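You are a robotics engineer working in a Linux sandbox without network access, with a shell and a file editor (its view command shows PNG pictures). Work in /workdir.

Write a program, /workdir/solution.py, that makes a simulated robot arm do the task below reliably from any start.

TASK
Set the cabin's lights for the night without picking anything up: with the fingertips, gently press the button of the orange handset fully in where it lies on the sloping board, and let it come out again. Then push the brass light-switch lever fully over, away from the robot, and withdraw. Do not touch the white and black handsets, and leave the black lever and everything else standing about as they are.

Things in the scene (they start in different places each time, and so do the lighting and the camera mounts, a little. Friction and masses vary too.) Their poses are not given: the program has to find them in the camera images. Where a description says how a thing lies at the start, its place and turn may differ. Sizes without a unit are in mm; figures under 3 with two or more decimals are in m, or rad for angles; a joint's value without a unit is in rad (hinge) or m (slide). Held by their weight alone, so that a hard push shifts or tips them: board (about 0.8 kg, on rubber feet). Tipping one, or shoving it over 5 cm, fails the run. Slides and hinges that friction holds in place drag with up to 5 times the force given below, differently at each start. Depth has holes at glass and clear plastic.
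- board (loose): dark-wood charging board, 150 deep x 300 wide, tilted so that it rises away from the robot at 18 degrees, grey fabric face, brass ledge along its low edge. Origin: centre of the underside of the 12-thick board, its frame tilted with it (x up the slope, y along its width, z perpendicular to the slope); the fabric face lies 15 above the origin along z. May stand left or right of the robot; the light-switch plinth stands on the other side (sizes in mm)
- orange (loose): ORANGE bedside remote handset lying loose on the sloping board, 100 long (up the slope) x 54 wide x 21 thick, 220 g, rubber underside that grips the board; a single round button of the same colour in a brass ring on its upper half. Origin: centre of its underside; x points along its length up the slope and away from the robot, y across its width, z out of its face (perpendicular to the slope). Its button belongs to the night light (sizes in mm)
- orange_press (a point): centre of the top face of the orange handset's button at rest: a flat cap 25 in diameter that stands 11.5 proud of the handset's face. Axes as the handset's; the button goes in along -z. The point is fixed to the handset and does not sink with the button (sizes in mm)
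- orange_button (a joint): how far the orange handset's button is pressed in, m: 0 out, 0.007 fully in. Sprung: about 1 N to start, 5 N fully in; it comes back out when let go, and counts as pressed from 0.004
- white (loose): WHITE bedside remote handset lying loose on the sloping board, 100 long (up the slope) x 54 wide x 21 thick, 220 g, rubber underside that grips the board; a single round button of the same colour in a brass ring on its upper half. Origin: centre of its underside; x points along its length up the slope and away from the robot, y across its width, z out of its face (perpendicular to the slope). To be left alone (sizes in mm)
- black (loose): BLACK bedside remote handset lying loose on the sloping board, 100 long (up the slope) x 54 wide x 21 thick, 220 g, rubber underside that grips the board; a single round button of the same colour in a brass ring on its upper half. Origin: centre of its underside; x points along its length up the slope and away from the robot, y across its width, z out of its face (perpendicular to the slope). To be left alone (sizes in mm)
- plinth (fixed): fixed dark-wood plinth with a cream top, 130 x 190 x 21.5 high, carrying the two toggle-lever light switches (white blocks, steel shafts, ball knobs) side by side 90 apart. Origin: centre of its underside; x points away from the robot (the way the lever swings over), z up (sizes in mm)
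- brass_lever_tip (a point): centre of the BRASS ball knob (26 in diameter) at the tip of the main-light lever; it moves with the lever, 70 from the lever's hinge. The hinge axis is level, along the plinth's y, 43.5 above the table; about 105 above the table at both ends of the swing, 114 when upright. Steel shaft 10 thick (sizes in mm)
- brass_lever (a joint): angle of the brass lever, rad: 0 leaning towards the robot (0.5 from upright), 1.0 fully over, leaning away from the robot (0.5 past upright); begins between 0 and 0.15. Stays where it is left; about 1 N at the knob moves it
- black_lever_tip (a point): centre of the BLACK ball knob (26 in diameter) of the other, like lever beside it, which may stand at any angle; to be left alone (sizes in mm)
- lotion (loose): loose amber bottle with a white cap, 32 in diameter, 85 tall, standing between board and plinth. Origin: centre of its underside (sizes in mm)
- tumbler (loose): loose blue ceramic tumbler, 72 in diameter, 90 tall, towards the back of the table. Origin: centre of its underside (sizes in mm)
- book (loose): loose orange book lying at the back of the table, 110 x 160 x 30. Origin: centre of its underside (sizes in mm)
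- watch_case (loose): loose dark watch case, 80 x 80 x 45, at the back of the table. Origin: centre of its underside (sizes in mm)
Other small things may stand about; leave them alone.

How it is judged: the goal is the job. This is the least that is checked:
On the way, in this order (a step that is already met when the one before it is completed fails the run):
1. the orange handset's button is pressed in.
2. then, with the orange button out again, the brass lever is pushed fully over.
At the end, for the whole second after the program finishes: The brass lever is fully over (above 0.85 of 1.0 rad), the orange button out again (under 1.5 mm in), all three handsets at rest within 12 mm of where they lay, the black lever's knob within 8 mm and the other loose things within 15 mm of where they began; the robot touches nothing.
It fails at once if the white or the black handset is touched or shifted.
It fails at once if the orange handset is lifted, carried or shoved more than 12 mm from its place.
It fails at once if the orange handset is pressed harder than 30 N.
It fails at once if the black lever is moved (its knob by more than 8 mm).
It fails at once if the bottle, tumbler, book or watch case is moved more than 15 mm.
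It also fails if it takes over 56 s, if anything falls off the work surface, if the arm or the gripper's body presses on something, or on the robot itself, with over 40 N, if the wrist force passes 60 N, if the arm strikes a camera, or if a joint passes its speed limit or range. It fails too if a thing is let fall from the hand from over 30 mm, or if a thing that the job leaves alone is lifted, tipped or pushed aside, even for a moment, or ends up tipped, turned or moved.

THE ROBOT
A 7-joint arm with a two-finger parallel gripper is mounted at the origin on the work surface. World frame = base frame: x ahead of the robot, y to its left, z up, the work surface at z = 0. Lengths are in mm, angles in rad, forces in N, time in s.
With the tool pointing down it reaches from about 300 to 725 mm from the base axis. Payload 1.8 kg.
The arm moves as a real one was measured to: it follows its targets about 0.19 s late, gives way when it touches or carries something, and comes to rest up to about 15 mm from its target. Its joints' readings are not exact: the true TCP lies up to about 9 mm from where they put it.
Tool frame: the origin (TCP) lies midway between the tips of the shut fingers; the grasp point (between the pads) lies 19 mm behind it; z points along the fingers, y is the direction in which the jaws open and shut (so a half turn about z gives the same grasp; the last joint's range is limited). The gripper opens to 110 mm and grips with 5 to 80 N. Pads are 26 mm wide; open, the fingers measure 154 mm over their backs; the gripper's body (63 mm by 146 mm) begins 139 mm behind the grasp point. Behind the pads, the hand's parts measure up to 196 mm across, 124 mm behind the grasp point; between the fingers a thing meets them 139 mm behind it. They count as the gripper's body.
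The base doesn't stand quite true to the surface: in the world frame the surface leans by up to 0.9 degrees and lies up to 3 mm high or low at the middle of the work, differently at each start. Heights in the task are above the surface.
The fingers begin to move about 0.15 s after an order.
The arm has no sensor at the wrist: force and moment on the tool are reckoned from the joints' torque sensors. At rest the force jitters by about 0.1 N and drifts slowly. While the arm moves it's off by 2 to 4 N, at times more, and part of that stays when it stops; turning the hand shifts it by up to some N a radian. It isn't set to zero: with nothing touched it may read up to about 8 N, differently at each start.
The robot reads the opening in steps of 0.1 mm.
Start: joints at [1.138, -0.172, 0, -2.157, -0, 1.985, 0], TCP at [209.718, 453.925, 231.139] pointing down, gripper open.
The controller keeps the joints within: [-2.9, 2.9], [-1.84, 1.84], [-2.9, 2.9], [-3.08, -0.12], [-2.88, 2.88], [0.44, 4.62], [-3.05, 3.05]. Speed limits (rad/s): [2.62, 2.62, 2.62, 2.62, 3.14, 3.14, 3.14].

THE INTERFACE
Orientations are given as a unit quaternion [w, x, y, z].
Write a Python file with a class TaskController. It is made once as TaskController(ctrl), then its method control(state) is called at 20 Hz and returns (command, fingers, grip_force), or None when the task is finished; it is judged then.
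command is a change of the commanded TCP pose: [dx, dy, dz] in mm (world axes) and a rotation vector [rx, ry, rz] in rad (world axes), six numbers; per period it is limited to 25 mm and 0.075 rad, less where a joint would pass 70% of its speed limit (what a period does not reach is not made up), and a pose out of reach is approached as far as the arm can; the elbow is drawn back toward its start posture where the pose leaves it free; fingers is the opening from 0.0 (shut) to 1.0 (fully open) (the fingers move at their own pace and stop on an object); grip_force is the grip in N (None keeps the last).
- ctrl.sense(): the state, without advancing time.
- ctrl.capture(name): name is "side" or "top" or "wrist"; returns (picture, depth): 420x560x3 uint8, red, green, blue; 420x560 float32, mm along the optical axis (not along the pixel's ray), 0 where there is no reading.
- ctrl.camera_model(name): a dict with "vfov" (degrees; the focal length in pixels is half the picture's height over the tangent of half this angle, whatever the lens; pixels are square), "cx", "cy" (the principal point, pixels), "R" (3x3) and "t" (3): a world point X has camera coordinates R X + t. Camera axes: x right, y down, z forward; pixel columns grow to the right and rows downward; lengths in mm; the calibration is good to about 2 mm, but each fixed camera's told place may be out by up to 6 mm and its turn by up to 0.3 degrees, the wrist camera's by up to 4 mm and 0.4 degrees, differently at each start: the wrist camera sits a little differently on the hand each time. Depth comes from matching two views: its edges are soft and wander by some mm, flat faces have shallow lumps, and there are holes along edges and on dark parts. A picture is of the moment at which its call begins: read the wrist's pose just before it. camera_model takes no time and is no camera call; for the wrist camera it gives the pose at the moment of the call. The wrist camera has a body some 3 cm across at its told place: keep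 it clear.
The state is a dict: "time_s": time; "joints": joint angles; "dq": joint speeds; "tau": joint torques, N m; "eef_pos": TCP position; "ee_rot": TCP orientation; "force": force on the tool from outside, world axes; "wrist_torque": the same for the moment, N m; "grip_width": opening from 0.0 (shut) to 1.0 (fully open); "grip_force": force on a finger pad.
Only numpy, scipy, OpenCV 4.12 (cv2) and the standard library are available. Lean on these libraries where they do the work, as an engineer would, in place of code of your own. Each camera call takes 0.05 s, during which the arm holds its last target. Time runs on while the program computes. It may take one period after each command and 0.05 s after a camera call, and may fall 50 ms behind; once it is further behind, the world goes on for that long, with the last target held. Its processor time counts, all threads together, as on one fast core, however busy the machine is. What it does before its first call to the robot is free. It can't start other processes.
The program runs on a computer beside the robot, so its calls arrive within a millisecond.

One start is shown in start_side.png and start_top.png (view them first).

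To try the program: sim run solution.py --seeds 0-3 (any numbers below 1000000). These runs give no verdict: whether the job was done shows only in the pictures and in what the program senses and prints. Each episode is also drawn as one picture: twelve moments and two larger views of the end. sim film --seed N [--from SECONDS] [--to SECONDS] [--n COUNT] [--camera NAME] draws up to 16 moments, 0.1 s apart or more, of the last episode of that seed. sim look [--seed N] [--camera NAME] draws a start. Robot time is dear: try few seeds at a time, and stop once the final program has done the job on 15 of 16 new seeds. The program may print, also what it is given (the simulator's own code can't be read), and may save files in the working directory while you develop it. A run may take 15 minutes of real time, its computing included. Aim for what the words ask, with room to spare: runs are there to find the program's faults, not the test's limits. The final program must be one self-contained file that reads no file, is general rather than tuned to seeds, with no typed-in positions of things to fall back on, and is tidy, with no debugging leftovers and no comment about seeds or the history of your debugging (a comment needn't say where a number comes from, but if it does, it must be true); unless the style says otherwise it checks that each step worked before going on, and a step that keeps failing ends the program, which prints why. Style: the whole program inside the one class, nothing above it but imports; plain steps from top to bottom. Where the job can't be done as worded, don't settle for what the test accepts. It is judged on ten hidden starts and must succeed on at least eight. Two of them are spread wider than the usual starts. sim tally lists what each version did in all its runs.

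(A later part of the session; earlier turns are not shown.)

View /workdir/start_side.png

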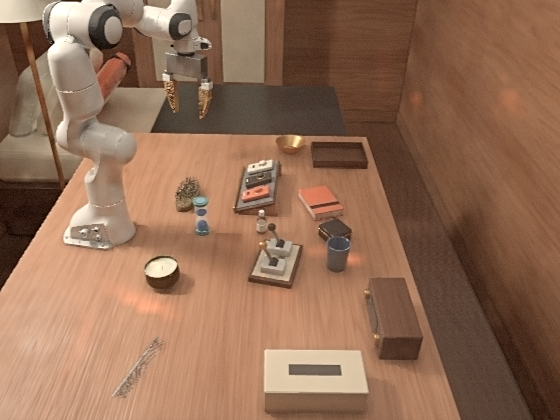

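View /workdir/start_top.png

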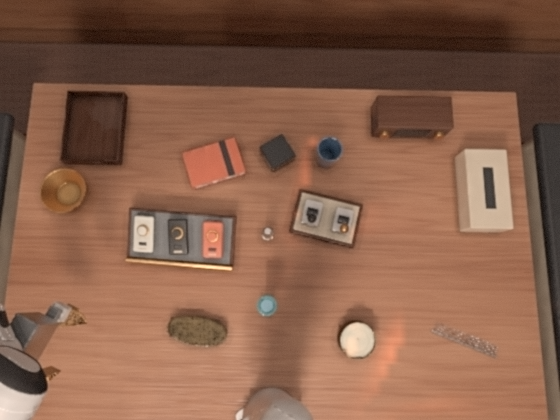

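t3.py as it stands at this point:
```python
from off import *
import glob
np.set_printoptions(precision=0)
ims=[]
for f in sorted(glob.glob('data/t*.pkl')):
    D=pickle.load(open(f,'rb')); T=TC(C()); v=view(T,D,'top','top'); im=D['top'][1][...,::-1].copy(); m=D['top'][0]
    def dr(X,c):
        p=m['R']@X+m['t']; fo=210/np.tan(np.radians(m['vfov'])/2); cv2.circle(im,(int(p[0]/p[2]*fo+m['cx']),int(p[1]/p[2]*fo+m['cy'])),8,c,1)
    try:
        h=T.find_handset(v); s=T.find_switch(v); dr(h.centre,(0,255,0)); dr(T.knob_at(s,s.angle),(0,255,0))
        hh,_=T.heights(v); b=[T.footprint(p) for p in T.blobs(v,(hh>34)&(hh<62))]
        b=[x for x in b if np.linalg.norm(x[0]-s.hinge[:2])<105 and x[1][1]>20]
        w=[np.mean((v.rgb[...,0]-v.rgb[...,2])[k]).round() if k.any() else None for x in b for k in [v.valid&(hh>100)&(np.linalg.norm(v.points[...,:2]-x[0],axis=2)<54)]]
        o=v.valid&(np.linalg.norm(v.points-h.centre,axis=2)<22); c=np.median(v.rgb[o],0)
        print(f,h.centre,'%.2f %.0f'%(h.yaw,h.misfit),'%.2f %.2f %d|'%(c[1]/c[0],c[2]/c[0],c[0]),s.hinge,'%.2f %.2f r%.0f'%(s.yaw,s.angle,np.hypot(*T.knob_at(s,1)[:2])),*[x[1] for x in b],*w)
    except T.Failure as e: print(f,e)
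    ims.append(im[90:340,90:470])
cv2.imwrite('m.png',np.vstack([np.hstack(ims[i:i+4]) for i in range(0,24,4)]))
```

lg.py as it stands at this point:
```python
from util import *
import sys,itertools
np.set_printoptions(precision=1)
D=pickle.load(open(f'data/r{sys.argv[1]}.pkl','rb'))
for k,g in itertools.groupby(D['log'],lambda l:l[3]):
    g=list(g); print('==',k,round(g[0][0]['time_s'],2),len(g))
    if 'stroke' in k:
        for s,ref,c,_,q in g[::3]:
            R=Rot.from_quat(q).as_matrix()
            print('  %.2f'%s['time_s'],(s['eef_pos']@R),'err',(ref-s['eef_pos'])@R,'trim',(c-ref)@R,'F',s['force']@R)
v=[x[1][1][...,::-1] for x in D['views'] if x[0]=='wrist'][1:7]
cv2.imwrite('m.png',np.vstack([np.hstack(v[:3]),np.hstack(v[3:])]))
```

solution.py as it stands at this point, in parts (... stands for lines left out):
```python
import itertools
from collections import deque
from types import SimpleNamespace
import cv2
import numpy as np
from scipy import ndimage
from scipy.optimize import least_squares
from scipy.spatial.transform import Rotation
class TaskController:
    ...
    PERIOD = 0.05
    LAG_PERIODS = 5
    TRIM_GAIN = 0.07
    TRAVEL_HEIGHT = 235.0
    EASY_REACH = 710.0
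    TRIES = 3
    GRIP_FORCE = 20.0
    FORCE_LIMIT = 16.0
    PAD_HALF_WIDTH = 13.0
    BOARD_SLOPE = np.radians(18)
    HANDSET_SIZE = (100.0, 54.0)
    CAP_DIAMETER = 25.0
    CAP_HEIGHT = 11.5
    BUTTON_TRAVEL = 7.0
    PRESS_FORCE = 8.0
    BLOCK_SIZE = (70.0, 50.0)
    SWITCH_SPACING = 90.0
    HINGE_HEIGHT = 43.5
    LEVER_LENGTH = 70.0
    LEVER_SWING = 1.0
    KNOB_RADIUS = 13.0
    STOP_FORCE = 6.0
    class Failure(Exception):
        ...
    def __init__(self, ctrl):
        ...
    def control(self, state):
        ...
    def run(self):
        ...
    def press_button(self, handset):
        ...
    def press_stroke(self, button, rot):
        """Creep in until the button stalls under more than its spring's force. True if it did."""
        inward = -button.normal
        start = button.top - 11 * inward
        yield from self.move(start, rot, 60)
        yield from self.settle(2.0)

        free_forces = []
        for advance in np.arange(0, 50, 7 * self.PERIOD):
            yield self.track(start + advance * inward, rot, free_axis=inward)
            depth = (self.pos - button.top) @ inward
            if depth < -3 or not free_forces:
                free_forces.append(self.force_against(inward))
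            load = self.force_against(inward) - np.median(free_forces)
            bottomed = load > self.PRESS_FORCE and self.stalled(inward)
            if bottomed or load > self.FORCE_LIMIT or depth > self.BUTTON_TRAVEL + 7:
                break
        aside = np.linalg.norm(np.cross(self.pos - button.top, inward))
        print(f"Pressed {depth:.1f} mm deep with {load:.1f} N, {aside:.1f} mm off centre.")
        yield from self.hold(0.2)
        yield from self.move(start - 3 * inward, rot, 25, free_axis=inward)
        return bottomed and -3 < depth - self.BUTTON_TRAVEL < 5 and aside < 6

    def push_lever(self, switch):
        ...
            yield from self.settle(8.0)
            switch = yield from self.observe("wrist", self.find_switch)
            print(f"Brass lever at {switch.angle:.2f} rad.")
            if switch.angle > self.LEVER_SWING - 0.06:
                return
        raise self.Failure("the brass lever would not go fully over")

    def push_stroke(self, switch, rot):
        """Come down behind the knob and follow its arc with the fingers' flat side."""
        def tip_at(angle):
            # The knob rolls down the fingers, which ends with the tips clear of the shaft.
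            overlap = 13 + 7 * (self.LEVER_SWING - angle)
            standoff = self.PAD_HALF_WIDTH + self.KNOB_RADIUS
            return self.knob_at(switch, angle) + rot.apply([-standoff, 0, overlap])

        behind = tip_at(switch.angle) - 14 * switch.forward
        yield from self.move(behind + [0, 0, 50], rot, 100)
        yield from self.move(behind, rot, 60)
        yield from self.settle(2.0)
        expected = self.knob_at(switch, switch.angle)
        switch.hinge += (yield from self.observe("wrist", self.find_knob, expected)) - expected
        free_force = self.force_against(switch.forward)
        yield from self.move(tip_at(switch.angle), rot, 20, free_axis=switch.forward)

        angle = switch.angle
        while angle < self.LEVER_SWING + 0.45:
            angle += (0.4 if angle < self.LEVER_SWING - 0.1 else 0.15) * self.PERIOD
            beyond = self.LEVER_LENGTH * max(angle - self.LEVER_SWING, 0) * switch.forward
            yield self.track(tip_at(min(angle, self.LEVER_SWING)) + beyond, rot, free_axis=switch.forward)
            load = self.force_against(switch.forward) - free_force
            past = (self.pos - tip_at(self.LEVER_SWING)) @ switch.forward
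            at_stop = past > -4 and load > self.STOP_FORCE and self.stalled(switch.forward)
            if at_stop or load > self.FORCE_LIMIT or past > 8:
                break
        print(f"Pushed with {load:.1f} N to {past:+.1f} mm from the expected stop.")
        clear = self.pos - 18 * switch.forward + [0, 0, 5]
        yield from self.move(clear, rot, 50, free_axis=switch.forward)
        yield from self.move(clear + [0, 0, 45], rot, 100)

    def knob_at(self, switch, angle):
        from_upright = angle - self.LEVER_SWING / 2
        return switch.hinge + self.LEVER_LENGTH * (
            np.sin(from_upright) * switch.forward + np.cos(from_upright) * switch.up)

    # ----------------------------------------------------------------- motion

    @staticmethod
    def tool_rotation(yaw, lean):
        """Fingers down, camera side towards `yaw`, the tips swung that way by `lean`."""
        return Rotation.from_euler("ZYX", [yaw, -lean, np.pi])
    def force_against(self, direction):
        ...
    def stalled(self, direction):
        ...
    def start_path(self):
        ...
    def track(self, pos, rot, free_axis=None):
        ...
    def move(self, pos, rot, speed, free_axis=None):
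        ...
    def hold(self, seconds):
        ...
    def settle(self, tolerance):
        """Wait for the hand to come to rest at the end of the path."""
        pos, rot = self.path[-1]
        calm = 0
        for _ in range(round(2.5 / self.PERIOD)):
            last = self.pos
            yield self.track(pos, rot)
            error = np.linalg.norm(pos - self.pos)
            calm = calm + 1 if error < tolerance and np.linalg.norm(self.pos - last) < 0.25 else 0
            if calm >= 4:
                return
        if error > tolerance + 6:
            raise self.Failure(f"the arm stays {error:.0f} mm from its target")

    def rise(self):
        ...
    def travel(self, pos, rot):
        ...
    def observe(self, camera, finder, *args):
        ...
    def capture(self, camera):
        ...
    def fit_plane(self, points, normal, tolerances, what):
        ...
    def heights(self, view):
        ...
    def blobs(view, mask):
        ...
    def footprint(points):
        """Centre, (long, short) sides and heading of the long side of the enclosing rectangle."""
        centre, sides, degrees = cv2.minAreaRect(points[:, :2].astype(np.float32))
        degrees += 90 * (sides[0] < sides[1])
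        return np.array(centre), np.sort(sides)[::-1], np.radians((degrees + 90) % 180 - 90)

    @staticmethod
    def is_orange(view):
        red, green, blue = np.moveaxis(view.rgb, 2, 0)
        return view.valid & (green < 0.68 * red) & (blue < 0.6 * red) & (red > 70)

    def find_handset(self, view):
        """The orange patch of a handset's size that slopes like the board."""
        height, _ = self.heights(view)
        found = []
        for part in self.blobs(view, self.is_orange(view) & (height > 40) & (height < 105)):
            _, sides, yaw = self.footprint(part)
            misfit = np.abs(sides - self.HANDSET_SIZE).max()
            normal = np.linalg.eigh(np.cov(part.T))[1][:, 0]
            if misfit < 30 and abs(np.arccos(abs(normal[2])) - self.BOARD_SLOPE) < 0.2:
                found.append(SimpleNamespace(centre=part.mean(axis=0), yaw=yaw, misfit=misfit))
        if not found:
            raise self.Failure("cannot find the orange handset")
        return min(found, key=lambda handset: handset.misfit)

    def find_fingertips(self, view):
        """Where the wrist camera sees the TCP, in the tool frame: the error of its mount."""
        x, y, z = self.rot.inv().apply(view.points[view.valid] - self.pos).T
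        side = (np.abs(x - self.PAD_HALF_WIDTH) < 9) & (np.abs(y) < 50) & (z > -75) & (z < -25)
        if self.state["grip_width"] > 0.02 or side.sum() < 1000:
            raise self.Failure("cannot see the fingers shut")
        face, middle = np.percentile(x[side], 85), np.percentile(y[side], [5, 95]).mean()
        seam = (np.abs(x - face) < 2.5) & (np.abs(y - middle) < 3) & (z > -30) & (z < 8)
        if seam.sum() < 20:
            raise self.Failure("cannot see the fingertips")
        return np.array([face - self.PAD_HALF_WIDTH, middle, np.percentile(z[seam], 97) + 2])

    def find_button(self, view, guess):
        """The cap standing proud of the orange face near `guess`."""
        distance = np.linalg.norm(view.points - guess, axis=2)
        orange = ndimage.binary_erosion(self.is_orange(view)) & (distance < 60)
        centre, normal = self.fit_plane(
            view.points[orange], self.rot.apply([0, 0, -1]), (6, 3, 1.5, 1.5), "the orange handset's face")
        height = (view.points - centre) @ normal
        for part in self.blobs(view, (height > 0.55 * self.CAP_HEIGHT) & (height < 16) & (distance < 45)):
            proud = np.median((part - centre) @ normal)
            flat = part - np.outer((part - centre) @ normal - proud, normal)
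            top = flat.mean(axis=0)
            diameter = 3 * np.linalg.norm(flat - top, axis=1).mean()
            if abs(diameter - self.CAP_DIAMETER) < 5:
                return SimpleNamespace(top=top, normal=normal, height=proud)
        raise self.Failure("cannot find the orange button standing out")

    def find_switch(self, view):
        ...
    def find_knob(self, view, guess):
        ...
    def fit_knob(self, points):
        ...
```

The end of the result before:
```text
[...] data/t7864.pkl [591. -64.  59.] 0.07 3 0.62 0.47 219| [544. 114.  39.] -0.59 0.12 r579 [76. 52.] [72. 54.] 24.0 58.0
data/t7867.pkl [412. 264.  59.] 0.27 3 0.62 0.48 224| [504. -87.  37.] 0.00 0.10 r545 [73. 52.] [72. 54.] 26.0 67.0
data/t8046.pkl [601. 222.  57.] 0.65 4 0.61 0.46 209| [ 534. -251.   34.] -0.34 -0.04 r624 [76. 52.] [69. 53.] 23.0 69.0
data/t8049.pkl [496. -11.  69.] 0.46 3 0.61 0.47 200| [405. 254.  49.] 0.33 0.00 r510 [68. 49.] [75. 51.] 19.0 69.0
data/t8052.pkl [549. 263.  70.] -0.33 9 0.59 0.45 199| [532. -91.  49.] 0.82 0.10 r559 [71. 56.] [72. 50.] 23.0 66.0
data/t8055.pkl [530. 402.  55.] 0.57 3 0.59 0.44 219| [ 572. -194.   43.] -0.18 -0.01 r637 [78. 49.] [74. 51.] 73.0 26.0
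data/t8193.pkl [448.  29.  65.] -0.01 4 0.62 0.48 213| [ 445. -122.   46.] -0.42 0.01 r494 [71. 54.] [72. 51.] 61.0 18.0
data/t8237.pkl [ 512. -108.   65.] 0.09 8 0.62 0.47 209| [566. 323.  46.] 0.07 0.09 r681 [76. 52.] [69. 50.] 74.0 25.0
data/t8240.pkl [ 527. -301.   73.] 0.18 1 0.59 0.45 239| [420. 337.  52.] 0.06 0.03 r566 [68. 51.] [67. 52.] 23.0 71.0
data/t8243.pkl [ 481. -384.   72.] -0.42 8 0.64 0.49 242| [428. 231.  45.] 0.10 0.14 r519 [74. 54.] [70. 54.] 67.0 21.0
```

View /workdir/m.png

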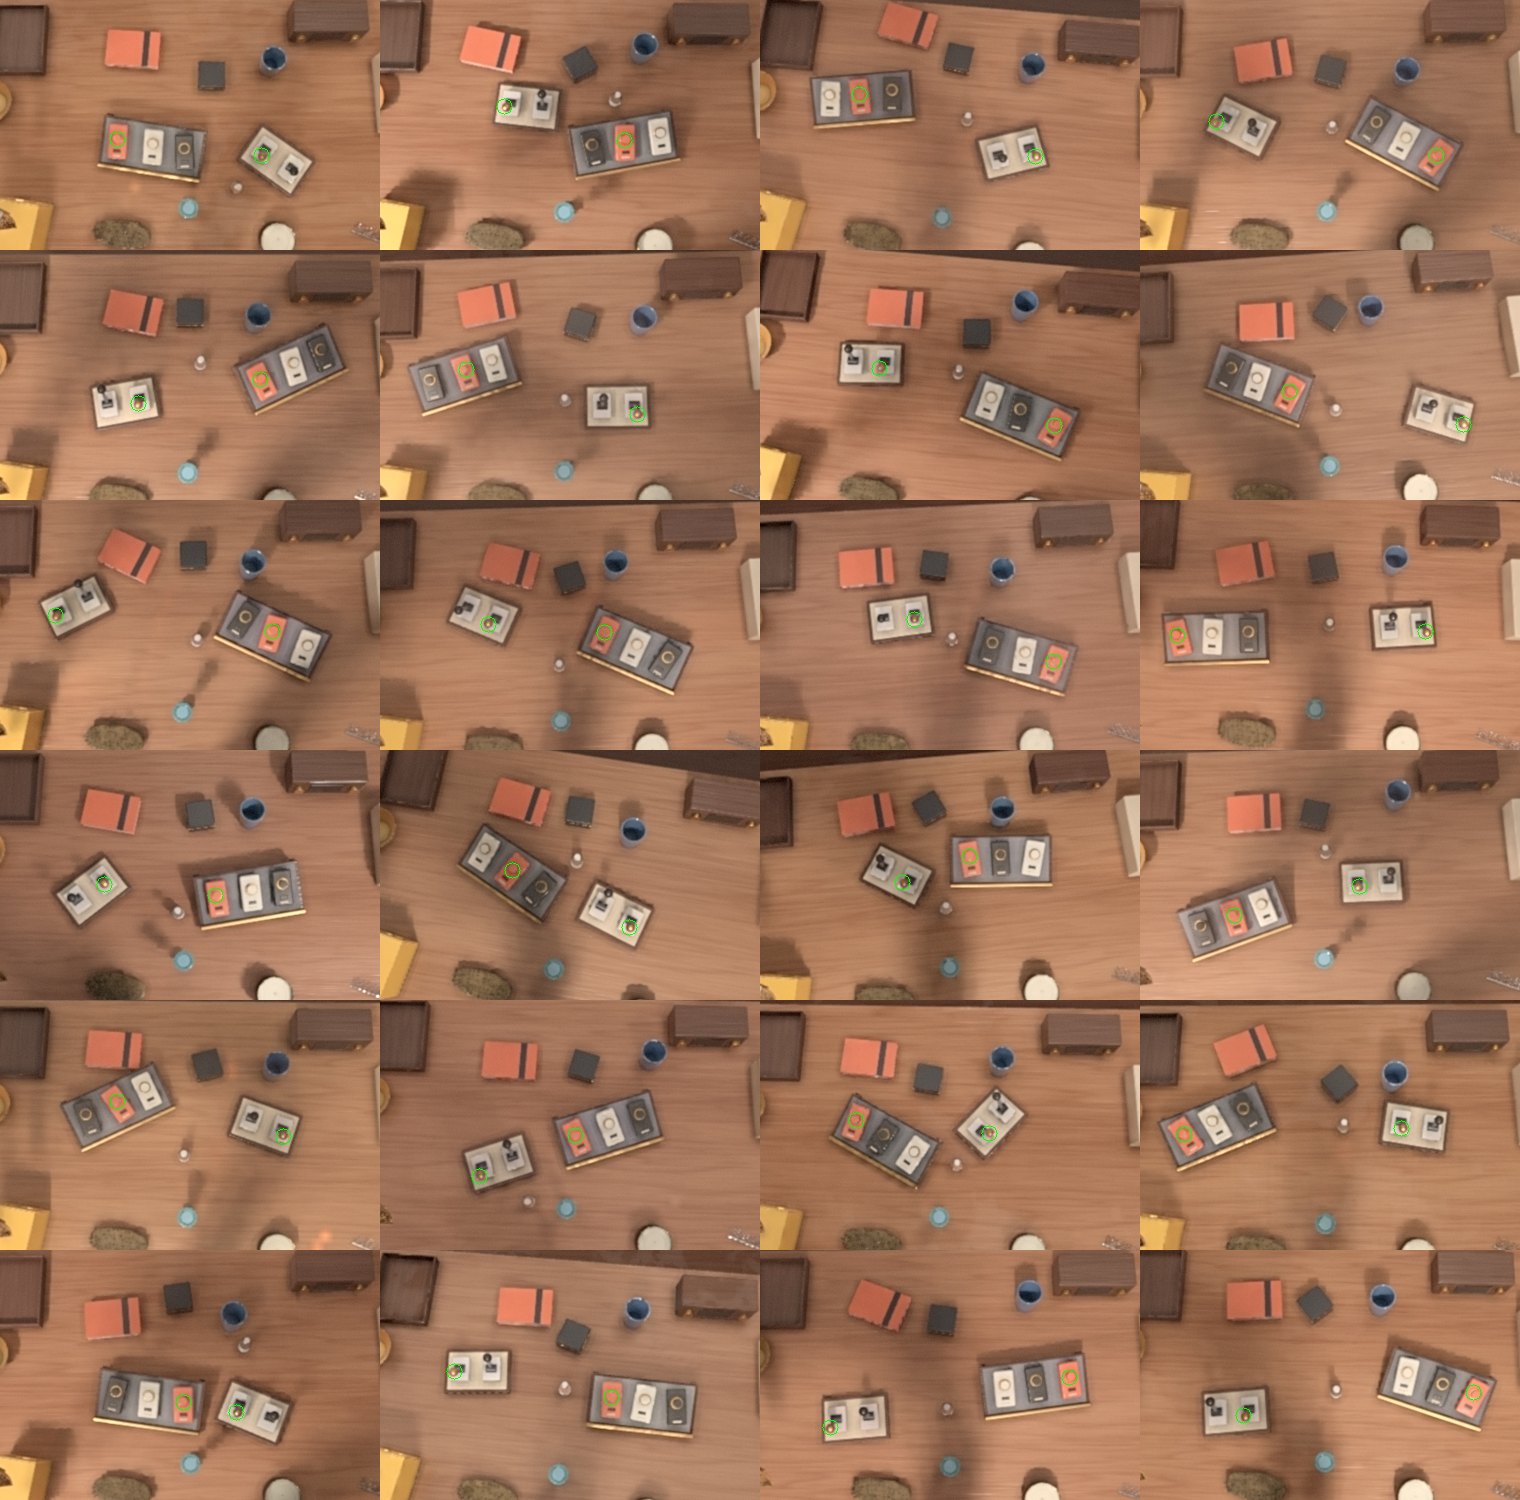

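```bash
cd /workdir; python3 - <<'E'
s=open('solution.py').read()
def rep(a,b):
    global s
    assert s.count(a)==1,a
    s=s.replace(a,b)
a=s.index('    def push_stroke'); b=s.index('    def knob_at')
s=s[:a]+'''    def push_stroke(self, switch, rot):
        """Come down behind the knob and follow its arc with the fingers' flat side."""
        forward = switch.forward
        behind = self.tip_at(switch, switch.angle, rot) - 14 * forward + 6 * switch.up
        yield from self.move(behind + [0, 0, 45], rot, 100)
        yield from self.move(behind, rot, 60)
        yield from self.settle(2.0)
        expected = self.knob_at(switch, switch.angle)
        switch.hinge += (yield from self.observe("wrist", self.find_knob, expected)) - expected

        arc = np.array([self.tip_at(switch, angle, rot) for angle in np.linspace(switch.angle, self.LEVER_SWING, 30)])
        along, across = arc @ forward, arc - np.outer(arc @ forward, forward)
        free_force = self.force_against(forward)
        yield from self.move(arc[0], rot, 20, free_axis=forward)
        for_stop = along[-1]
        target = along[0]
        while target < for_stop + 35:
            past = self.pos @ forward - for_stop
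            load = self.force_against(forward) - free_force
            at_stop = past > -4 and load > self.STOP_FORCE and self.stalled(forward)
            if at_stop or load > self.FORCE_LIMIT or past > 8:
                break
            target += (24 if past < -12 else 10) * self.PERIOD
            # The arm gives way under load, so the height follows where the hand really is.
            level = across[np.argmin(np.abs(along - self.pos @ forward - 4))]
            yield self.track(level + target * forward, rot, free_axis=forward)
        print(f"Pushed with {load:.1f} N to {past:+.1f} mm from the expected stop.")

        clear = self.pos - 18 * forward + [0, 0, 5]
        yield from self.move(clear, rot, 50, free_axis=forward)
        yield from self.move(clear + [0, 0, 45], rot, 100)

    def tip_at(self, switch, angle, rot):
        """The TCP when the fingers bear on the knob; it rolls towards the tips as it goes over."""
        overlap = 12 + 6 * (self.LEVER_SWING - angle)
        return self.knob_at(switch, angle) + rot.apply([-self.PAD_HALF_WIDTH - self.KNOB_RADIUS, 0, overlap])

'''.replace('''        for_stop = along[-1]
        target = along[0]
''','''        target, stop = along[0], along[-1]
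''').replace('for_stop','stop')+s[b:]
rep('''    def is_orange(view):
        red, green, blue = np.moveaxis(view.rgb, 2, 0)
        return view.valid & (green < 0.68 * red) & (blue < 0.6 * red) & (red > 70)''','''    def is_orange(view, share):
        """Pixels whose green and blue are under the given share of their red."""
        red, green, blue = np.moveaxis(view.rgb, 2, 0)
        return view.valid & (np.maximum(green, blue) < share * red) & (red > 70)''')
rep('''        found = []
        for part in self.blobs(view, self.is_orange(view) & (height > 40) & (height < 105)):
''','''        raised = (height > 40) & (height < 105)
        parts = [part for share in (0.62, 0.68, 0.75)
                 for part in self.blobs(view, raised & self.is_orange(view, share))]
        found = []
        for part in parts:
''')
rep("self.is_orange(view))","self.is_orange(view, 0.76))")
open('solution.py','w').write(s)
E
python3 t3.py | cut -c1-70; cat solution.py tail.txt > dev.py; for s in 28 30 6; do sim run dev.py --seeds $s; done
```

```text
data/t7294.pkl [472. 215.  58.] -0.10 4 0.60 0.45 222| [ 447. -198.   
data/t7295.pkl [ 483. -143.   65.] 0.05 6 0.57 0.43 216| [592. 182.  4
data/t7296.pkl [609. 285.  65.] 0.10 4 0.60 0.45 192| [ 501. -209.   3
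data/t7298.pkl [ 440. -284.   73.] -0.68 3 0.61 0.47 205| [563. 303.  
data/t7482.pkl [ 541. -179.   70.] 0.52 5 0.59 0.44 225| [494. 155.  4
data/t7485.pkl [574. 286.  71.] 0.27 3 0.64 0.51 207| [ 467. -184.   4
data/t7488.pkl [ 432. -284.   70.] -0.43 5 0.59 0.45 193| [576. 202.  
data/t7491.pkl [494. 113.  66.] -0.58 5 0.59 0.45 225| [ 388. -357.   
data/t7670.pkl [ 506. -238.   64.] -0.28 5 0.59 0.44 226| [579. 366.  
data/t7673.pkl [ 532. -108.   56.] -0.47 4 0.61 0.47 180| [583. 200.  
data/t7676.pkl [ 425. -298.   73.] -0.40 7 0.63 0.50 221| [591.  88.  
data/t7679.pkl [489. 410.  69.] 0.19 9 0.59 0.44 224| [ 545. -271.   4
data/t7858.pkl [462. -72.  63.] 0.17 3 0.62 0.48 227| [513. 247.  39.]
data/t7861.pkl [539. 172.  63.] -0.62 8 0.57 0.41 155| [ 455. -172.   
data/t7864.pkl [591. -64.  59.] 0.07 3 0.62 0.47 219| [544. 114.  39.]
data/t7867.pkl [412. 264.  59.] 0.27 3 0.62 0.48 224| [504. -87.  37.]
data/t8046.pkl [601. 222.  57.] 0.65 4 0.61 0.46 209| [ 534. -251.   3
data/t8049.pkl [496. -11.  68.] 0.44 4 0.61 0.47 200| [405. 254.  49.]
data/t8052.pkl [549. 263.  70.] -0.33 9 0.59 0.45 199| [532. -91.  49.
data/t8055.pkl [530. 402.  55.] 0.57 3 0.59 0.44 219| [ 572. -194.   4
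data/t8193.pkl [448.  29.  65.] -0.01 4 0.62 0.48 213| [ 445. -122.   
data/t8237.pkl [ 511. -109.   63.] 0.08 5 0.62 0.47 209| [566. 323.  4
data/t8240.pkl [ 527. -301.   73.] 0.18 1 0.59 0.45 239| [420. 337.  5
data/t8243.pkl [ 481. -384.   72.] -0.42 8 0.64 0.49 242| [428. 231.  
seed 28: ran (35.1 s)
  peaks (forces smoothed over 0.04 s; joint_speed as a share of its limit): {'wrist_N': 9.17, 'joint_speed': 0.53}
  printed:
    Pressed 8.5 mm deep with 8.2 N, 0.8 mm off centre.
    Button stands 11.4 mm proud, 0.1 mm from where it was.
    Pushed with 6.1 N to +3.1 mm from the expected stop.
    Brass lever at 1.01 rad.
    Done: night light pressed, main light switched over.
    saved 8462 [ 0.86695318 -2.1647272   1.60473922]
seed 28 drawn, picture: /workdir/pics/film_31_28.png
1 run
seed 30: ran (32.65 s)
  peaks (forces smoothed over 0.04 s; joint_speed as a share of its limit): {'wrist_N': 10.12, 'joint_speed': 0.28}
  printed:
    Pressed 8.6 mm deep with 8.2 N, 0.3 mm off centre.
    Button stands 11.2 mm proud, 0.2 mm from where it was.
    Pushed with 6.8 N to +1.9 mm from the expected stop.
    Brass lever at 1.02 rad.
    Done: night light pressed, main light switched over.
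    saved 9395 [-3.07247818 -0.73854311  1.44016137]
seed 30 drawn, picture: /workdir/pics/film_32_30.png
1 run
seed 6: ran (34.15 s)
  peaks (forces smoothed over 0.04 s; joint_speed as a share of its limit): {'wrist_N': 8.82, 'joint_speed': 0.39}
  printed:
    Pressed 9.7 mm deep with 8.0 N, 0.6 mm off centre.
    Button stands 11.3 mm proud, 0.1 mm from where it was.
    Pushed with 6.1 N to +1.6 mm from the expected stop.
    Brass lever at 1.00 rad.
    Done: night light pressed, main light switched over.
    saved 10576 [-1.16374439  0.41585067 -2.05500261]
seed 6 drawn, picture: /workdir/pics/film_33_6.png
1 run
```

```bash
cd /workdir; python3 lg.py 10576 | sed -n '/== press_button.press_stroke /,$p'; sim film --seed 28 --from 22 --to 32 --n 16 --camera wrist;  sim film --seed 6 --from 8 --to 15 --n 12 --camera wrist
```

View /workdir/pics/part_28_0.png

View /workdir/pics/part_6_0.png

```text
== press_button/press_stroke 7.6 96
  7.60 [ 426.  -434.6   58.7] err [ 0.6 -0.5  1. ] trim [ 1.7 -4.7  1.6] F [ 2.   2.  -1.9]
  7.75 [ 426.4 -434.8   59.2] err [ 0.1 -0.4  1.6] trim [ 1.8 -4.8  1.6] F [ 2.   1.2 -2. ]
  7.90 [ 426.9 -434.8   59.7] err [-0.3 -0.4  2.1] trim [ 1.7 -4.8  1.6] F [ 1.7  1.2 -2.3]
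  8.05 [ 427.  -434.5   60.7] err [-0.4 -0.6  2.2] trim [ 1.6 -4.9  1.6] F [ 1.6  1.2 -2.6]
  8.20 [ 427.  -434.3   61.7] err [-0.4 -0.9  2.2] trim [ 1.6 -5.1  1.6] F [ 1.8  1.8 -2.7]
  8.35 [ 426.9 -434.1   62.8] err [-0.4 -1.1  2.2] trim [ 1.5 -5.3  1.6] F [ 1.5  1.  -2.1]
  8.50 [ 426.8 -433.8   63.8] err [-0.2 -1.3  2.2] trim [ 1.4 -5.6  1.6] F [ 1.4  0.9 -2.3]
  8.65 [ 426.7 -433.8   64.8] err [-0.2 -1.3  2.3] trim [ 1.4 -5.8  1.6] F [ 1.1  0.3 -2.6]
  8.80 [ 426.7 -434.1   65.8] err [-0.2 -1.1  2.4] trim [ 1.3 -6.1  1.6] F [ 1.1  0.8 -2.7]
  8.95 [ 426.7 -434.3   66.9] err [-0.1 -0.8  2.3] trim [ 1.3 -6.3  1.6] F [ 1.3  0.6 -2.8]
  9.10 [ 426.6 -434.6   67.9] err [-0.1 -0.6  2.3] trim [ 1.3 -6.4  1.6] F [ 1.9  0.7 -2.2]
  9.25 [ 426.5 -434.8   68.9] err [ 0.  -0.4  2.3] trim [ 1.3 -6.5  1.6] F [ 2.2  1.5 -2. ]
  9.40 [ 426.4 -434.9   70. ] err [ 0.1 -0.2  2.4] trim [ 1.3 -6.6  1.6] F [ 3.1  2.2 -1.2]
  9.55 [ 426.3 -435.1   71. ] err [ 0.2 -0.1  2.4] trim [ 1.4 -6.6  1.6] F [ 3.4  2.  -1.8]
  9.70 [ 426.2 -435.2   72. ] err [0.3 0.1 2.4] trim [ 1.4 -6.6  1.6] F [ 3.3  1.7 -1.6]
  9.85 [ 426.1 -435.3   72.9] err [0.4 0.2 2.6] trim [ 1.5 -6.5  1.6] F [ 2.7  1.9 -2.3]
  10.00 [ 426.1 -435.3   73.1] err [0.4 0.2 3.5] trim [ 1.6 -6.5  1.6] F [ 2.3  1.7 -2.5]
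  10.15 [ 426.1 -435.3   73.5] err [0.4 0.2 4.1] trim [ 1.7 -6.5  1.6] F [ 2.2  1.6 -3.5]
  10.30 [ 426.1 -435.4   74.1] err [0.4 0.2 4.5] trim [ 1.7 -6.4  1.6] F [ 2.4  1.8 -3.8]
  10.45 [ 426.1 -435.4   74.7] err [0.4 0.2 5. ] trim [ 1.8 -6.4  1.6] F [ 1.9  2.3 -4.4]
  10.60 [ 426.  -435.4   75.3] err [0.5 0.2 5.5] trim [ 1.9 -6.3  1.6] F [ 2.   2.2 -4.9]
  10.75 [ 426.  -435.4   75.8] err [0.5 0.2 6. ] trim [ 2.  -6.3  1.6] F [ 1.4  2.9 -5.9]
  10.90 [ 426.  -435.4   76.4] err [0.5 0.2 6.5] trim [ 2.1 -6.2  1.6] F [ 1.4  3.1 -5.8]
  11.05 [ 426.  -435.4   76.9] err [0.5 0.2 7. ] trim [ 2.3 -6.2  1.6] F [ 1.2  3.4 -6.1]
  11.20 [ 426.  -435.4   77.5] err [0.5 0.3 7.5] trim [ 2.4 -6.1  1.6] F [ 2.   3.2 -6.1]
  11.35 [ 425.9 -435.5   78. ] err [0.5 0.3 8. ] trim [ 2.5 -6.1  1.6] F [ 2.2  3.4 -6.7]
  11.50 [ 425.9 -435.5   78.6] err [0.6 0.3 8.5] trim [ 2.6 -6.   1.6] F [ 1.9  3.3 -6.9]
  11.65 [ 425.9 -435.5   79.2] err [0.6 0.3 8.9] trim [ 2.7 -5.9  1.6] F [ 2.1  3.4 -7.1]
  11.80 [ 425.9 -435.5   79.8] err [0.6 0.3 9.3] trim [ 2.9 -5.9  1.6] F [ 2.3  3.2 -7.6]
  11.95 [ 425.9 -435.5   80.3] err [0.6 0.3 9.9] trim [ 3.  -5.8  1.6] F [ 1.7  3.5 -8.6]
  12.10 [ 425.9 -435.5   80.3] err [ 0.5  0.3 11. ] trim [ 3.1 -5.7  1.6] F [ 1.2  3.6 -8.8]
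  12.25 [ 426.  -435.5   80.4] err [ 0.5  0.3 11.9] trim [ 3.2 -5.7  1.6] F [ 1.1  3.9 -9.5]
== press_button/press_stroke/hold 12.4 4
  12.40 [ 426.  -435.5   80.5] err [ 0.5  0.3 12.5] trim [ 3.3 -5.6  1.6] F [  0.7   4.2 -11. ]
  12.55 [ 426.1 -435.5   80.5] err [ 0.4  0.3 12.5] trim [ 3.3 -5.6  1.6] F [  0.9   4.  -11.6]
== press_button/press_stroke/move 12.6 29
  12.60 [ 426.1 -435.5   80.5] err [ 0.4  0.3 12.4] trim [ 3.3 -5.6  1.6] F [  0.8   4.  -11.6]
  12.75 [ 426.1 -435.5   80.5] err [ 0.4  0.3 10.8] trim [ 3.4 -5.6  1.6] F [  0.8   4.  -11.4]
  12.90 [ 426.1 -435.5   80.5] err [0.4 0.3 7.5] trim [ 3.5 -5.5  1.6] F [  0.7   4.  -11.4]
  13.05 [ 426.1 -435.5   80.5] err [0.4 0.3 2.9] trim [ 3.6 -5.4  1.6] F [  0.5   4.1 -11. ]
  13.20 [ 426.2 -435.7   80.4] err [ 0.3  0.5 -2.6] trim [ 3.6 -5.3  1.6] F [  0.3   4.9 -10.2]
  13.35 [ 426.3 -435.9   80.1] err [ 0.2  0.7 -8.1] trim [ 3.7 -5.2  1.6] F [ 0.   5.6 -7.5]
  13.50 [ 426.6 -436.1   79.3] err [ -0.    1.  -12.9] trim [ 3.7 -5.   1.6] F [-0.9  6.1 -5.9]
  13.65 [ 427.2 -436.8   76.5] err [ -0.6   1.6 -14.7] trim [ 3.6 -4.8  1.6] F [ 0.8  5.3 -3.7]
  13.80 [ 429.5 -439.3   71.9] err [ -3.    4.1 -13.5] trim [ 3.2 -4.1  1.6] F [ 1.6  2.5 -1.5]
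  13.95 [ 431.9 -441.4   68. ] err [ -5.4   6.3 -11.2] trim [ 2.7 -3.3  1.8] F [ 1.8  2.5 -0.3]
== press_button/move 14.05 11
== press_button/settle 14.6 50
== push_lever/travel/rise/move 17.1 14
== push_lever/travel/move 17.85 46
== push_lever/travel/settle 20.15 42
== push_lever/push_stroke/move 22.25 22
  22.25 [667.8 105.4 -87.1] err [-0.4  2.   1.8] trim [-1.3  2.3 -3.7] F [-0.2  0.1 -1.3]
  22.45 [668.7 103.1 -87. ] err [-3.7  3.1 18.3] trim [-1.3  2.4 -3.7] F [-0.5  0.4 -1.1]
  22.60 [669.  102.9 -83.4] err [-4.9  2.8 21.2] trim [-1.3  2.4 -3.7] F [ 0.1  0.4 -0.7]
  22.75 [665.  104.1 -72.8] err [-1.7  1.6 16.7] trim [-1.4  2.6 -3.1] F [ 1.7  0.2 -0.7]
  22.90 [662.5 104.5 -64.8] err [-0.7  1.2 20.1] trim [-1.4  2.7 -2.8] F [ 0.9  0.5 -2.3]
  23.05 [662.  104.5 -57.2] err [-1.8  1.2 25.4] trim [-1.4  2.7 -2.8] F [ 1.8  0.7 -3.1]
  23.20 [660.7 104.5 -45.8] err [-1.8  1.3 24.1] trim [-1.4  2.7 -2.8] F [ 2.   1.1 -3. ]
  23.35 [658.7 104.5 -32.8] err [-0.2  1.2 14.8] trim [-1.3  2.8 -2.5] F [ 1.   1.6 -2. ]
== push_lever/push_stroke/settle 23.4 25
  23.40 [658.1 104.6 -29.1] err [ 0.4  1.1 11.1] trim [-1.2  2.9 -2.2] F [ 1.2  0.3 -2.1]
  23.55 [657.  104.6 -22.1] err [1.5 1.1 4.1] trim [-0.9  3.1 -1.4] F [ 0.4  0.8 -0.5]
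  23.70 [657.1 104.8 -20.8] err [1.4 0.9 2.8] trim [-0.6  3.3 -0.8] F [ 1.2  0.8 -2.3]
  23.85 [657.5 105.  -20.8] err [1.  0.7 2.8] trim [-0.3  3.5 -0.2] F [ 1.   0.5 -1.7]
  24.00 [657.6 105.2 -20.8] err [0.9 0.5 2.8] trim [-0.1  3.6  0.4] F [ 1.   0.5 -1. ]
  24.15 [657.7 105.3 -20.8] err [0.8 0.4 2.8] trim [0.  3.7 1. ] F [ 1.2  0.8 -1.1]
  24.30 [657.7 105.4 -20.5] err [0.7 0.4 2.5] trim [0.2 3.8 1.5] F [ 1.7  0.9 -0.9]
  24.45 [657.8 105.5 -20. ] err [0.7 0.3 2. ] trim [0.3 3.8 2. ] F [ 1.7  1.6 -1.1]
  24.60 [657.7 105.5 -19.3] err [0.7 0.2 1.3] trim [0.5 3.9 2.3] F [ 1.8  1.5 -0.7]
== push_lever/push_stroke/move 24.65 16
  24.65 [657.7 105.6 -19.1] err [0.9 0.1 1.2] trim [0.5 3.9 2.4] F [ 2.1  1.4 -1. ]
  24.85 [657.7 105.6 -18.6] err [ 2.7 -0.2  1.7] trim [0.5 3.9 2.5] F [ 1.6  1.6 -1.5]
  25.00 [657.8 105.4 -18.1] err [ 5.9 -0.7  3.2] trim [0.5 3.9 2.6] F [ 1.5  1.7 -1.8]
  25.15 [658.2 104.7 -16.5] err [ 9.4 -0.6  4. ] trim [0.5 4.  2.6] F [ 1.1  1.  -2.4]
  25.30 [659.4 103.5 -14.2] err [11.1 -0.   3.4] trim [0.5 4.2 2.5] F [ 0.2  0.4 -3.3]
  25.45 [662.4 102.9 -12.2] err [9.2 0.5 2. ] trim [0.5 4.4 2.4] F [ 0.6 -0.6 -1.6]
== push_lever/push_stroke 25.5 85
  25.50 [663.5 102.8 -11.6] err [9.3 0.6 1.6] trim [0.5 4.5 2.3] F [ 0.6  0.2 -1.7]
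  25.65 [666.1 102.9 -10.2] err [10.3  0.4  0.7] trim [0.5 4.6 2.2] F [ 0.9 -0.8 -0.4]
  25.80 [669.5 103.5  -9.9] err [10.6 -0.1 -0.2] trim [0.5 4.6 2. ] F [ 0.6 -0.  -0.7]
  25.95 [673.8 103.8  -9.7] err [10.2 -0.5 -1.7] trim [0.5 4.5 2. ] F [-2.4  0.9 -2.2]
  26.10 [676.7 103.8 -10. ] err [10.9 -0.6 -1.9] trim [0.6 4.4 1.8] F [-2.7  0.6 -1.7]
  26.25 [680.5 103.8 -11.4] err [10.8 -0.6 -1.5] trim [0.6 4.3 1.6] F [-1.6  0.  -1.4]
  26.40 [684.5 103.8 -12.7] err [10.6 -0.6 -0.9] trim [0.6 4.2 1.5] F [-1.3  1.2 -1.6]
  26.55 [688.5 103.9 -13.7] err [10.3 -0.6 -0.3] trim [0.6 4.1 1.5] F [-2.   1.1 -2.1]
  26.70 [692.5 103.9 -14.4] err [ 9.9 -0.6  0.5] trim [0.6 3.9 1.6] F [-1.  -0.2 -2.3]
  26.85 [696.4 103.8 -14.7] err [ 9.6 -0.6  0.7] trim [0.6 3.8 1.6] F [-2.3 -0.  -2.6]
  27.00 [700.3 103.7 -14.6] err [ 9.4 -0.5  0.9] trim [0.6 3.7 1.7] F [-1.3  0.9 -1.4]
  27.15 [704.  103.7 -14.4] err [ 9.2 -0.4  1.1] trim [0.6 3.6 1.7] F [-0.8  1.2 -1.8]
  27.30 [707.8 103.6 -14. ] err [ 9.  -0.3  1.5] trim [0.6 3.5 1.7] F [-0.5  0.6 -2.9]
  27.45 [711.5 103.5 -13.4] err [ 8.8 -0.3  1.6] trim [0.6 3.4 1.6] F [-1.   0.5 -2.5]
  27.60 [715.1 103.5 -12.6] err [ 8.7 -0.2  2. ] trim [0.6 3.4 1.6] F [-0.9 -0.5 -2.5]
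  27.75 [718.7 103.4 -11.7] err [ 8.5 -0.1  2.5] trim [0.6 3.4 1.6] F [-2.4  0.6 -2.1]
  27.90 [722.2 103.4 -10.5] err [ 7.  -0.1  2.8] trim [0.6 3.3 1.6] F [-1.9  0.8 -2.7]
  28.05 [725.5 103.4  -9.1] err [ 5.1 -0.   2.3] trim [0.6 3.3 1.6] F [-1.   0.8 -2. ]
  28.20 [727.6 103.3  -7.4] err [4.3 0.1 2.4] trim [0.6 3.3 1.6] F [-0.9  0.8 -2.7]
  28.35 [729.3 103.2  -6. ] err [4.1 0.1 1.2] trim [0.6 3.3 1.5] F [-0.9 -0.4 -2.9]
  28.50 [730.8 103.2  -5.3] err [4.1 0.1 0.7] trim [0.6 3.4 1.5] F [-0.8 -0.3 -1. ]
  28.65 [731.8 103.3  -4.9] err [4.5 0.1 0.5] trim [0.6 3.4 1.5] F [-0.7  0.4 -0.9]
  28.80 [732.9 103.3  -4.4] err [5.  0.1 0.2] trim [0.6 3.4 1.4] F [-0.7  1.  -0.8]
  28.95 [733.4 103.3  -4.1] err [6.  0.1 0.1] trim [0.6 3.4 1.3] F [-2.1  1.2 -1.6]
  29.10 [733.4 103.4  -4.2] err [7.4 0.  0.3] trim [0.6 3.4 1.1] F [-2.1  1.6 -1.4]
  29.25 [733.5 103.4  -4.2] err [ 8.8 -0.   0.6] trim [0.7 3.4 1. ] F [-2.7  2.1 -1.7]
  29.40 [733.6 103.4  -4.2] err [10.2 -0.   0.8] trim [0.7 3.4 0.9] F [-3.6  1.6 -2.1]
  29.55 [733.6 103.4  -4.2] err [11.7 -0.   0.9] trim [0.7 3.4 0.8] F [-4.   1.5 -2.2]
  29.70 [733.7 103.4  -4.2] err [13.1 -0.1  1.1] trim [0.7 3.4 0.7] F [-4.2  1.5 -2.4]
== push_lever/push_stroke/move 29.75 22
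  29.75 [733.7 103.4  -4.2] err [12.6 -0.1  1. ] trim [0.7 3.4 0.6] F [-4.1  1.4 -2.5]
  29.90 [733.8 103.5  -4.2] err [ 6.5 -0.1 -0.7] trim [0.7 3.4 0.5] F [-4.9  1.3 -3. ]
  30.05 [733.7 103.6  -4.2] err [-3.9 -0.2 -3.6] trim [0.7 3.4 0.5] F [-4.6  0.6 -3.2]
  30.20 [732.8 103.6  -4. ] err [-12.5  -0.2  -6.4] trim [0.7 3.4 0.5] F [ 0.1  0.8 -0.9]
  30.35 [731.4 104.9  -4.8] err [-14.9  -1.5  -6.7] trim [0.7 3.4 0.5] F [2.5 1.9 0.2]
  30.50 [726.4 106.1  -6.1] err [ -8.5  -2.6 -16.6] trim [ 0.1  3.  -0.1] F [ 2.1  0.2 -1.2]
  30.65 [724.1 106.  -10.6] err [ -3.3  -2.5 -34.3] trim [ 0.1  3.  -0.1] F [0.8 0.5 1.2]
  30.80 [729.7 105.7 -25.1] err [ -7.6  -2.3 -31. ] trim [ 0.1  3.  -0.1] F [1.7 0.2 0.1]
== push_lever/move 30.85 13
== push_lever/settle 31.5 18
== rise/move 32.4 8
==  32.85 1
picture: /workdir/pics/part_1_28.png
picture: /workdir/pics/part_2_6.png
```

```text
The path /workdir/pics/part_28_0.png does not exist. Please provide a valid path.
```

```text
The path /workdir/pics/part_6_0.png does not exist. Please provide a valid path.
```

View /workdir/pics/part_1_28.png

View /workdir/pics/part_2_6.png

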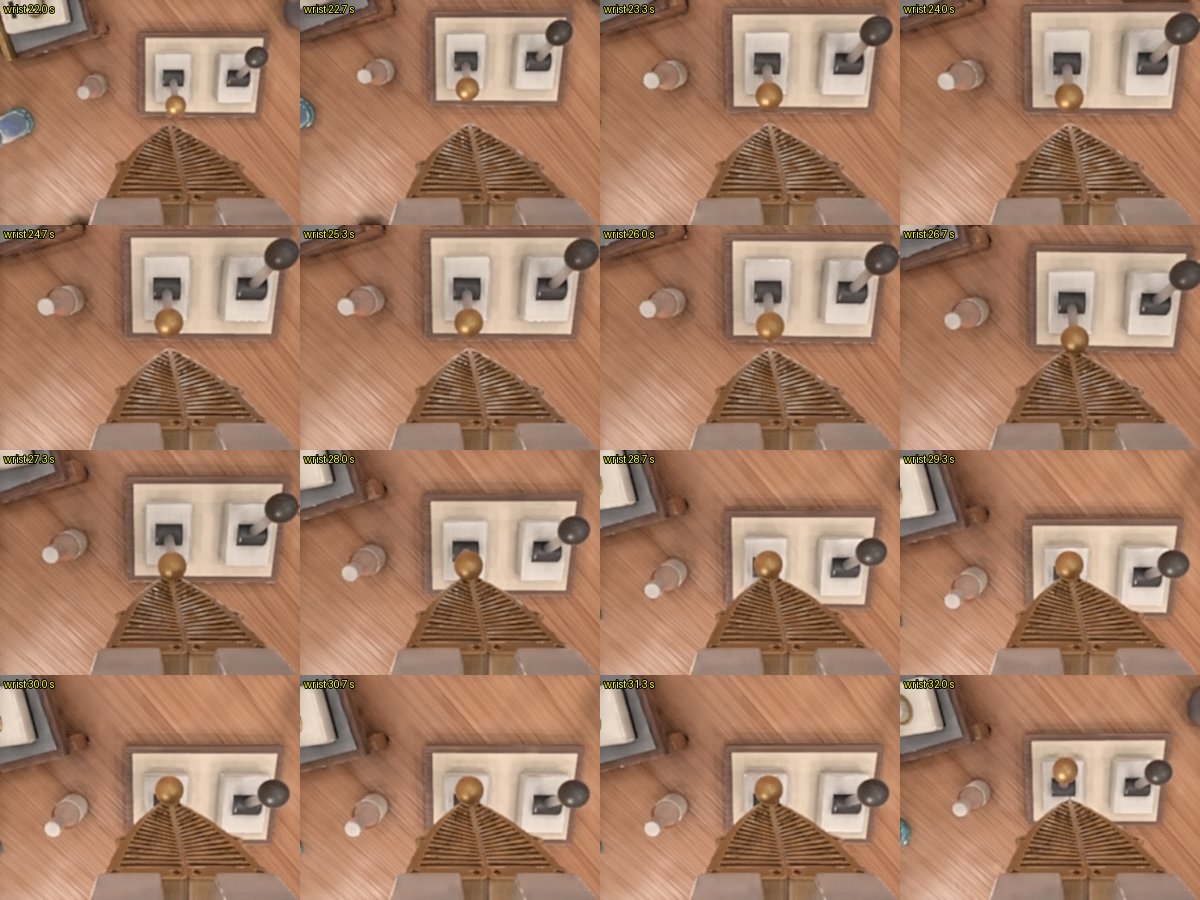

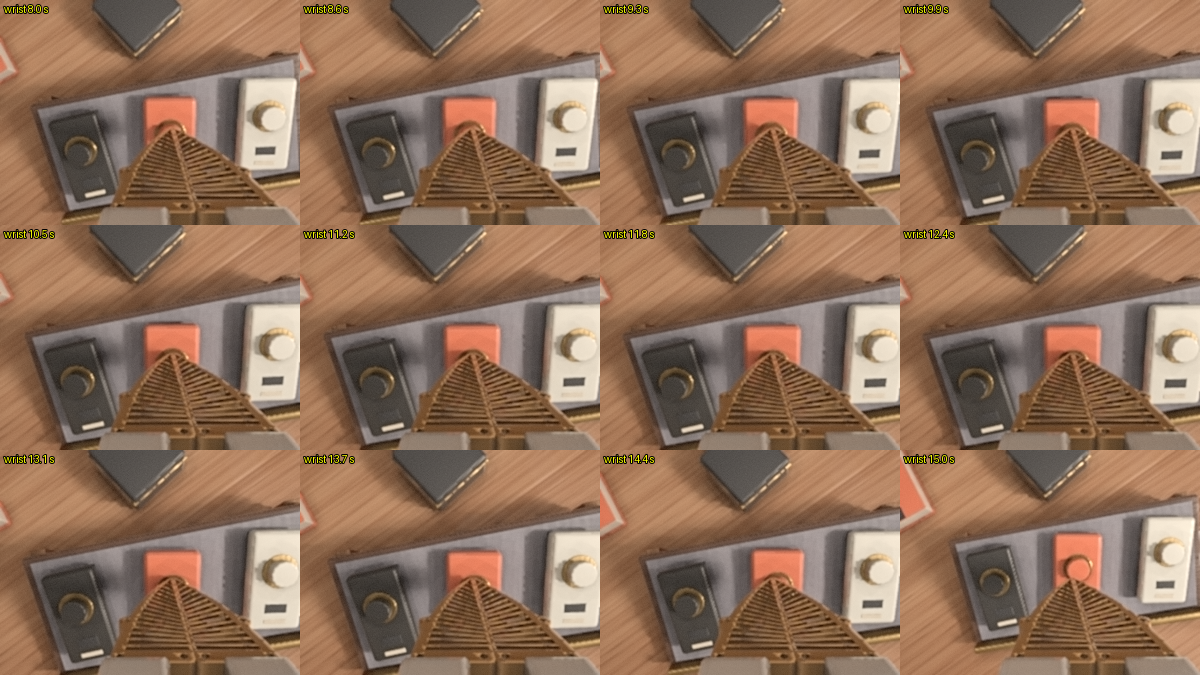

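```bash
cd /workdir; sed -i 's/np.percentile(z\[seam\], 97) + 2\]/np.percentile(z[seam], 97)]/; s/self.pos - last) < 0.25/self.pos - last) < 0.35/; s/-3 < depth - self.BUTTON_TRAVEL < 5 and/abs(depth - self.BUTTON_TRAVEL) < 4 and/' solution.py; sim run solution.py --seeds 100-105
```

```text
seed 100: ran (34.0 s)
  peaks (forces smoothed over 0.04 s; joint_speed as a share of its limit): {'wrist_N': 8.19, 'joint_speed': 0.36}
  printed:
    Pressed 8.7 mm deep with 8.0 N, 1.3 mm off centre.
    Button stands 11.4 mm proud, 1.0 mm from where it was.
    Pushed with 6.0 N to +1.8 mm from the expected stop.
    Brass lever at 1.02 rad.
    Done: night light pressed, main light switched over.
seed 101: ran (34.2 s)
  peaks (forces smoothed over 0.04 s; joint_speed as a share of its limit): {'wrist_N': 9.05, 'joint_speed': 0.41}
  printed:
    Pressed 7.6 mm deep with 8.1 N, 0.2 mm off centre.
    Button stands 11.4 mm proud, 3.1 mm from where it was.
    Pushed with 6.3 N to +2.6 mm from the expected stop.
    Brass lever at 1.02 rad.
    Done: night light pressed, main light switched over.
seed 102: ran (29.35 s)
  peaks (forces smoothed over 0.04 s; joint_speed as a share of its limit): {'wrist_N': 8.14, 'joint_speed': 0.23}
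  printed:
    Pressed 6.0 mm deep with 8.0 N, 0.3 mm off centre.
    Button stands 11.5 mm proud, 0.5 mm from where it was.
    Pushed with 6.0 N to +1.5 mm from the expected stop.
    Brass lever at 1.01 rad.
    Done: night light pressed, main light switched over.
seed 103: ran (31.35 s)
  peaks (forces smoothed over 0.04 s; joint_speed as a share of its limit): {'wrist_N': 9.29, 'joint_speed': 0.29}
  printed:
    Pressed 6.7 mm deep with 9.4 N, 0.8 mm off centre.
    Button stands 11.3 mm proud, 0.4 mm from where it was.
    Pushed with 6.1 N to +2.1 mm from the expected stop.
    Brass lever at 1.03 rad.
    Done: night light pressed, main light switched over.
seed 104: ran (34.4 s)
  peaks (forces smoothed over 0.04 s; joint_speed as a share of its limit): {'wrist_N': 9.95, 'joint_speed': 0.21}
  printed:
    Pressed 7.5 mm deep with 8.1 N, 2.0 mm off centre.
    Button stands 11.3 mm proud, 4.1 mm from where it was.
    Pushed with 6.0 N to +1.7 mm from the expected stop.
    Brass lever at 1.01 rad.
    Done: night light pressed, main light switched over.
seed 105: ran (34.35 s)
  peaks (forces smoothed over 0.04 s; joint_speed as a share of its limit): {'wrist_N': 8.55, 'joint_speed': 0.36}
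  printed:
    Pressed 6.6 mm deep with 8.1 N, 0.6 mm off centre.
    Button stands 11.5 mm proud, 1.9 mm from where it was.
    Pushed with 6.1 N to +2.6 mm from the expected stop.
    Brass lever at 1.01 rad.
    Done: night light pressed, main light switched over.
seed 100 drawn, picture: /workdir/pics/film_39_100.png
seed 101 drawn, picture: /workdir/pics/film_39_101.png
seed 102 drawn, picture: /workdir/pics/film_39_102.png
seed 103 drawn, picture: /workdir/pics/film_39_103.png
seed 104 drawn, picture: /workdir/pics/film_39_104.png
seed 105 drawn, picture: /workdir/pics/film_39_105.png
6 run
```

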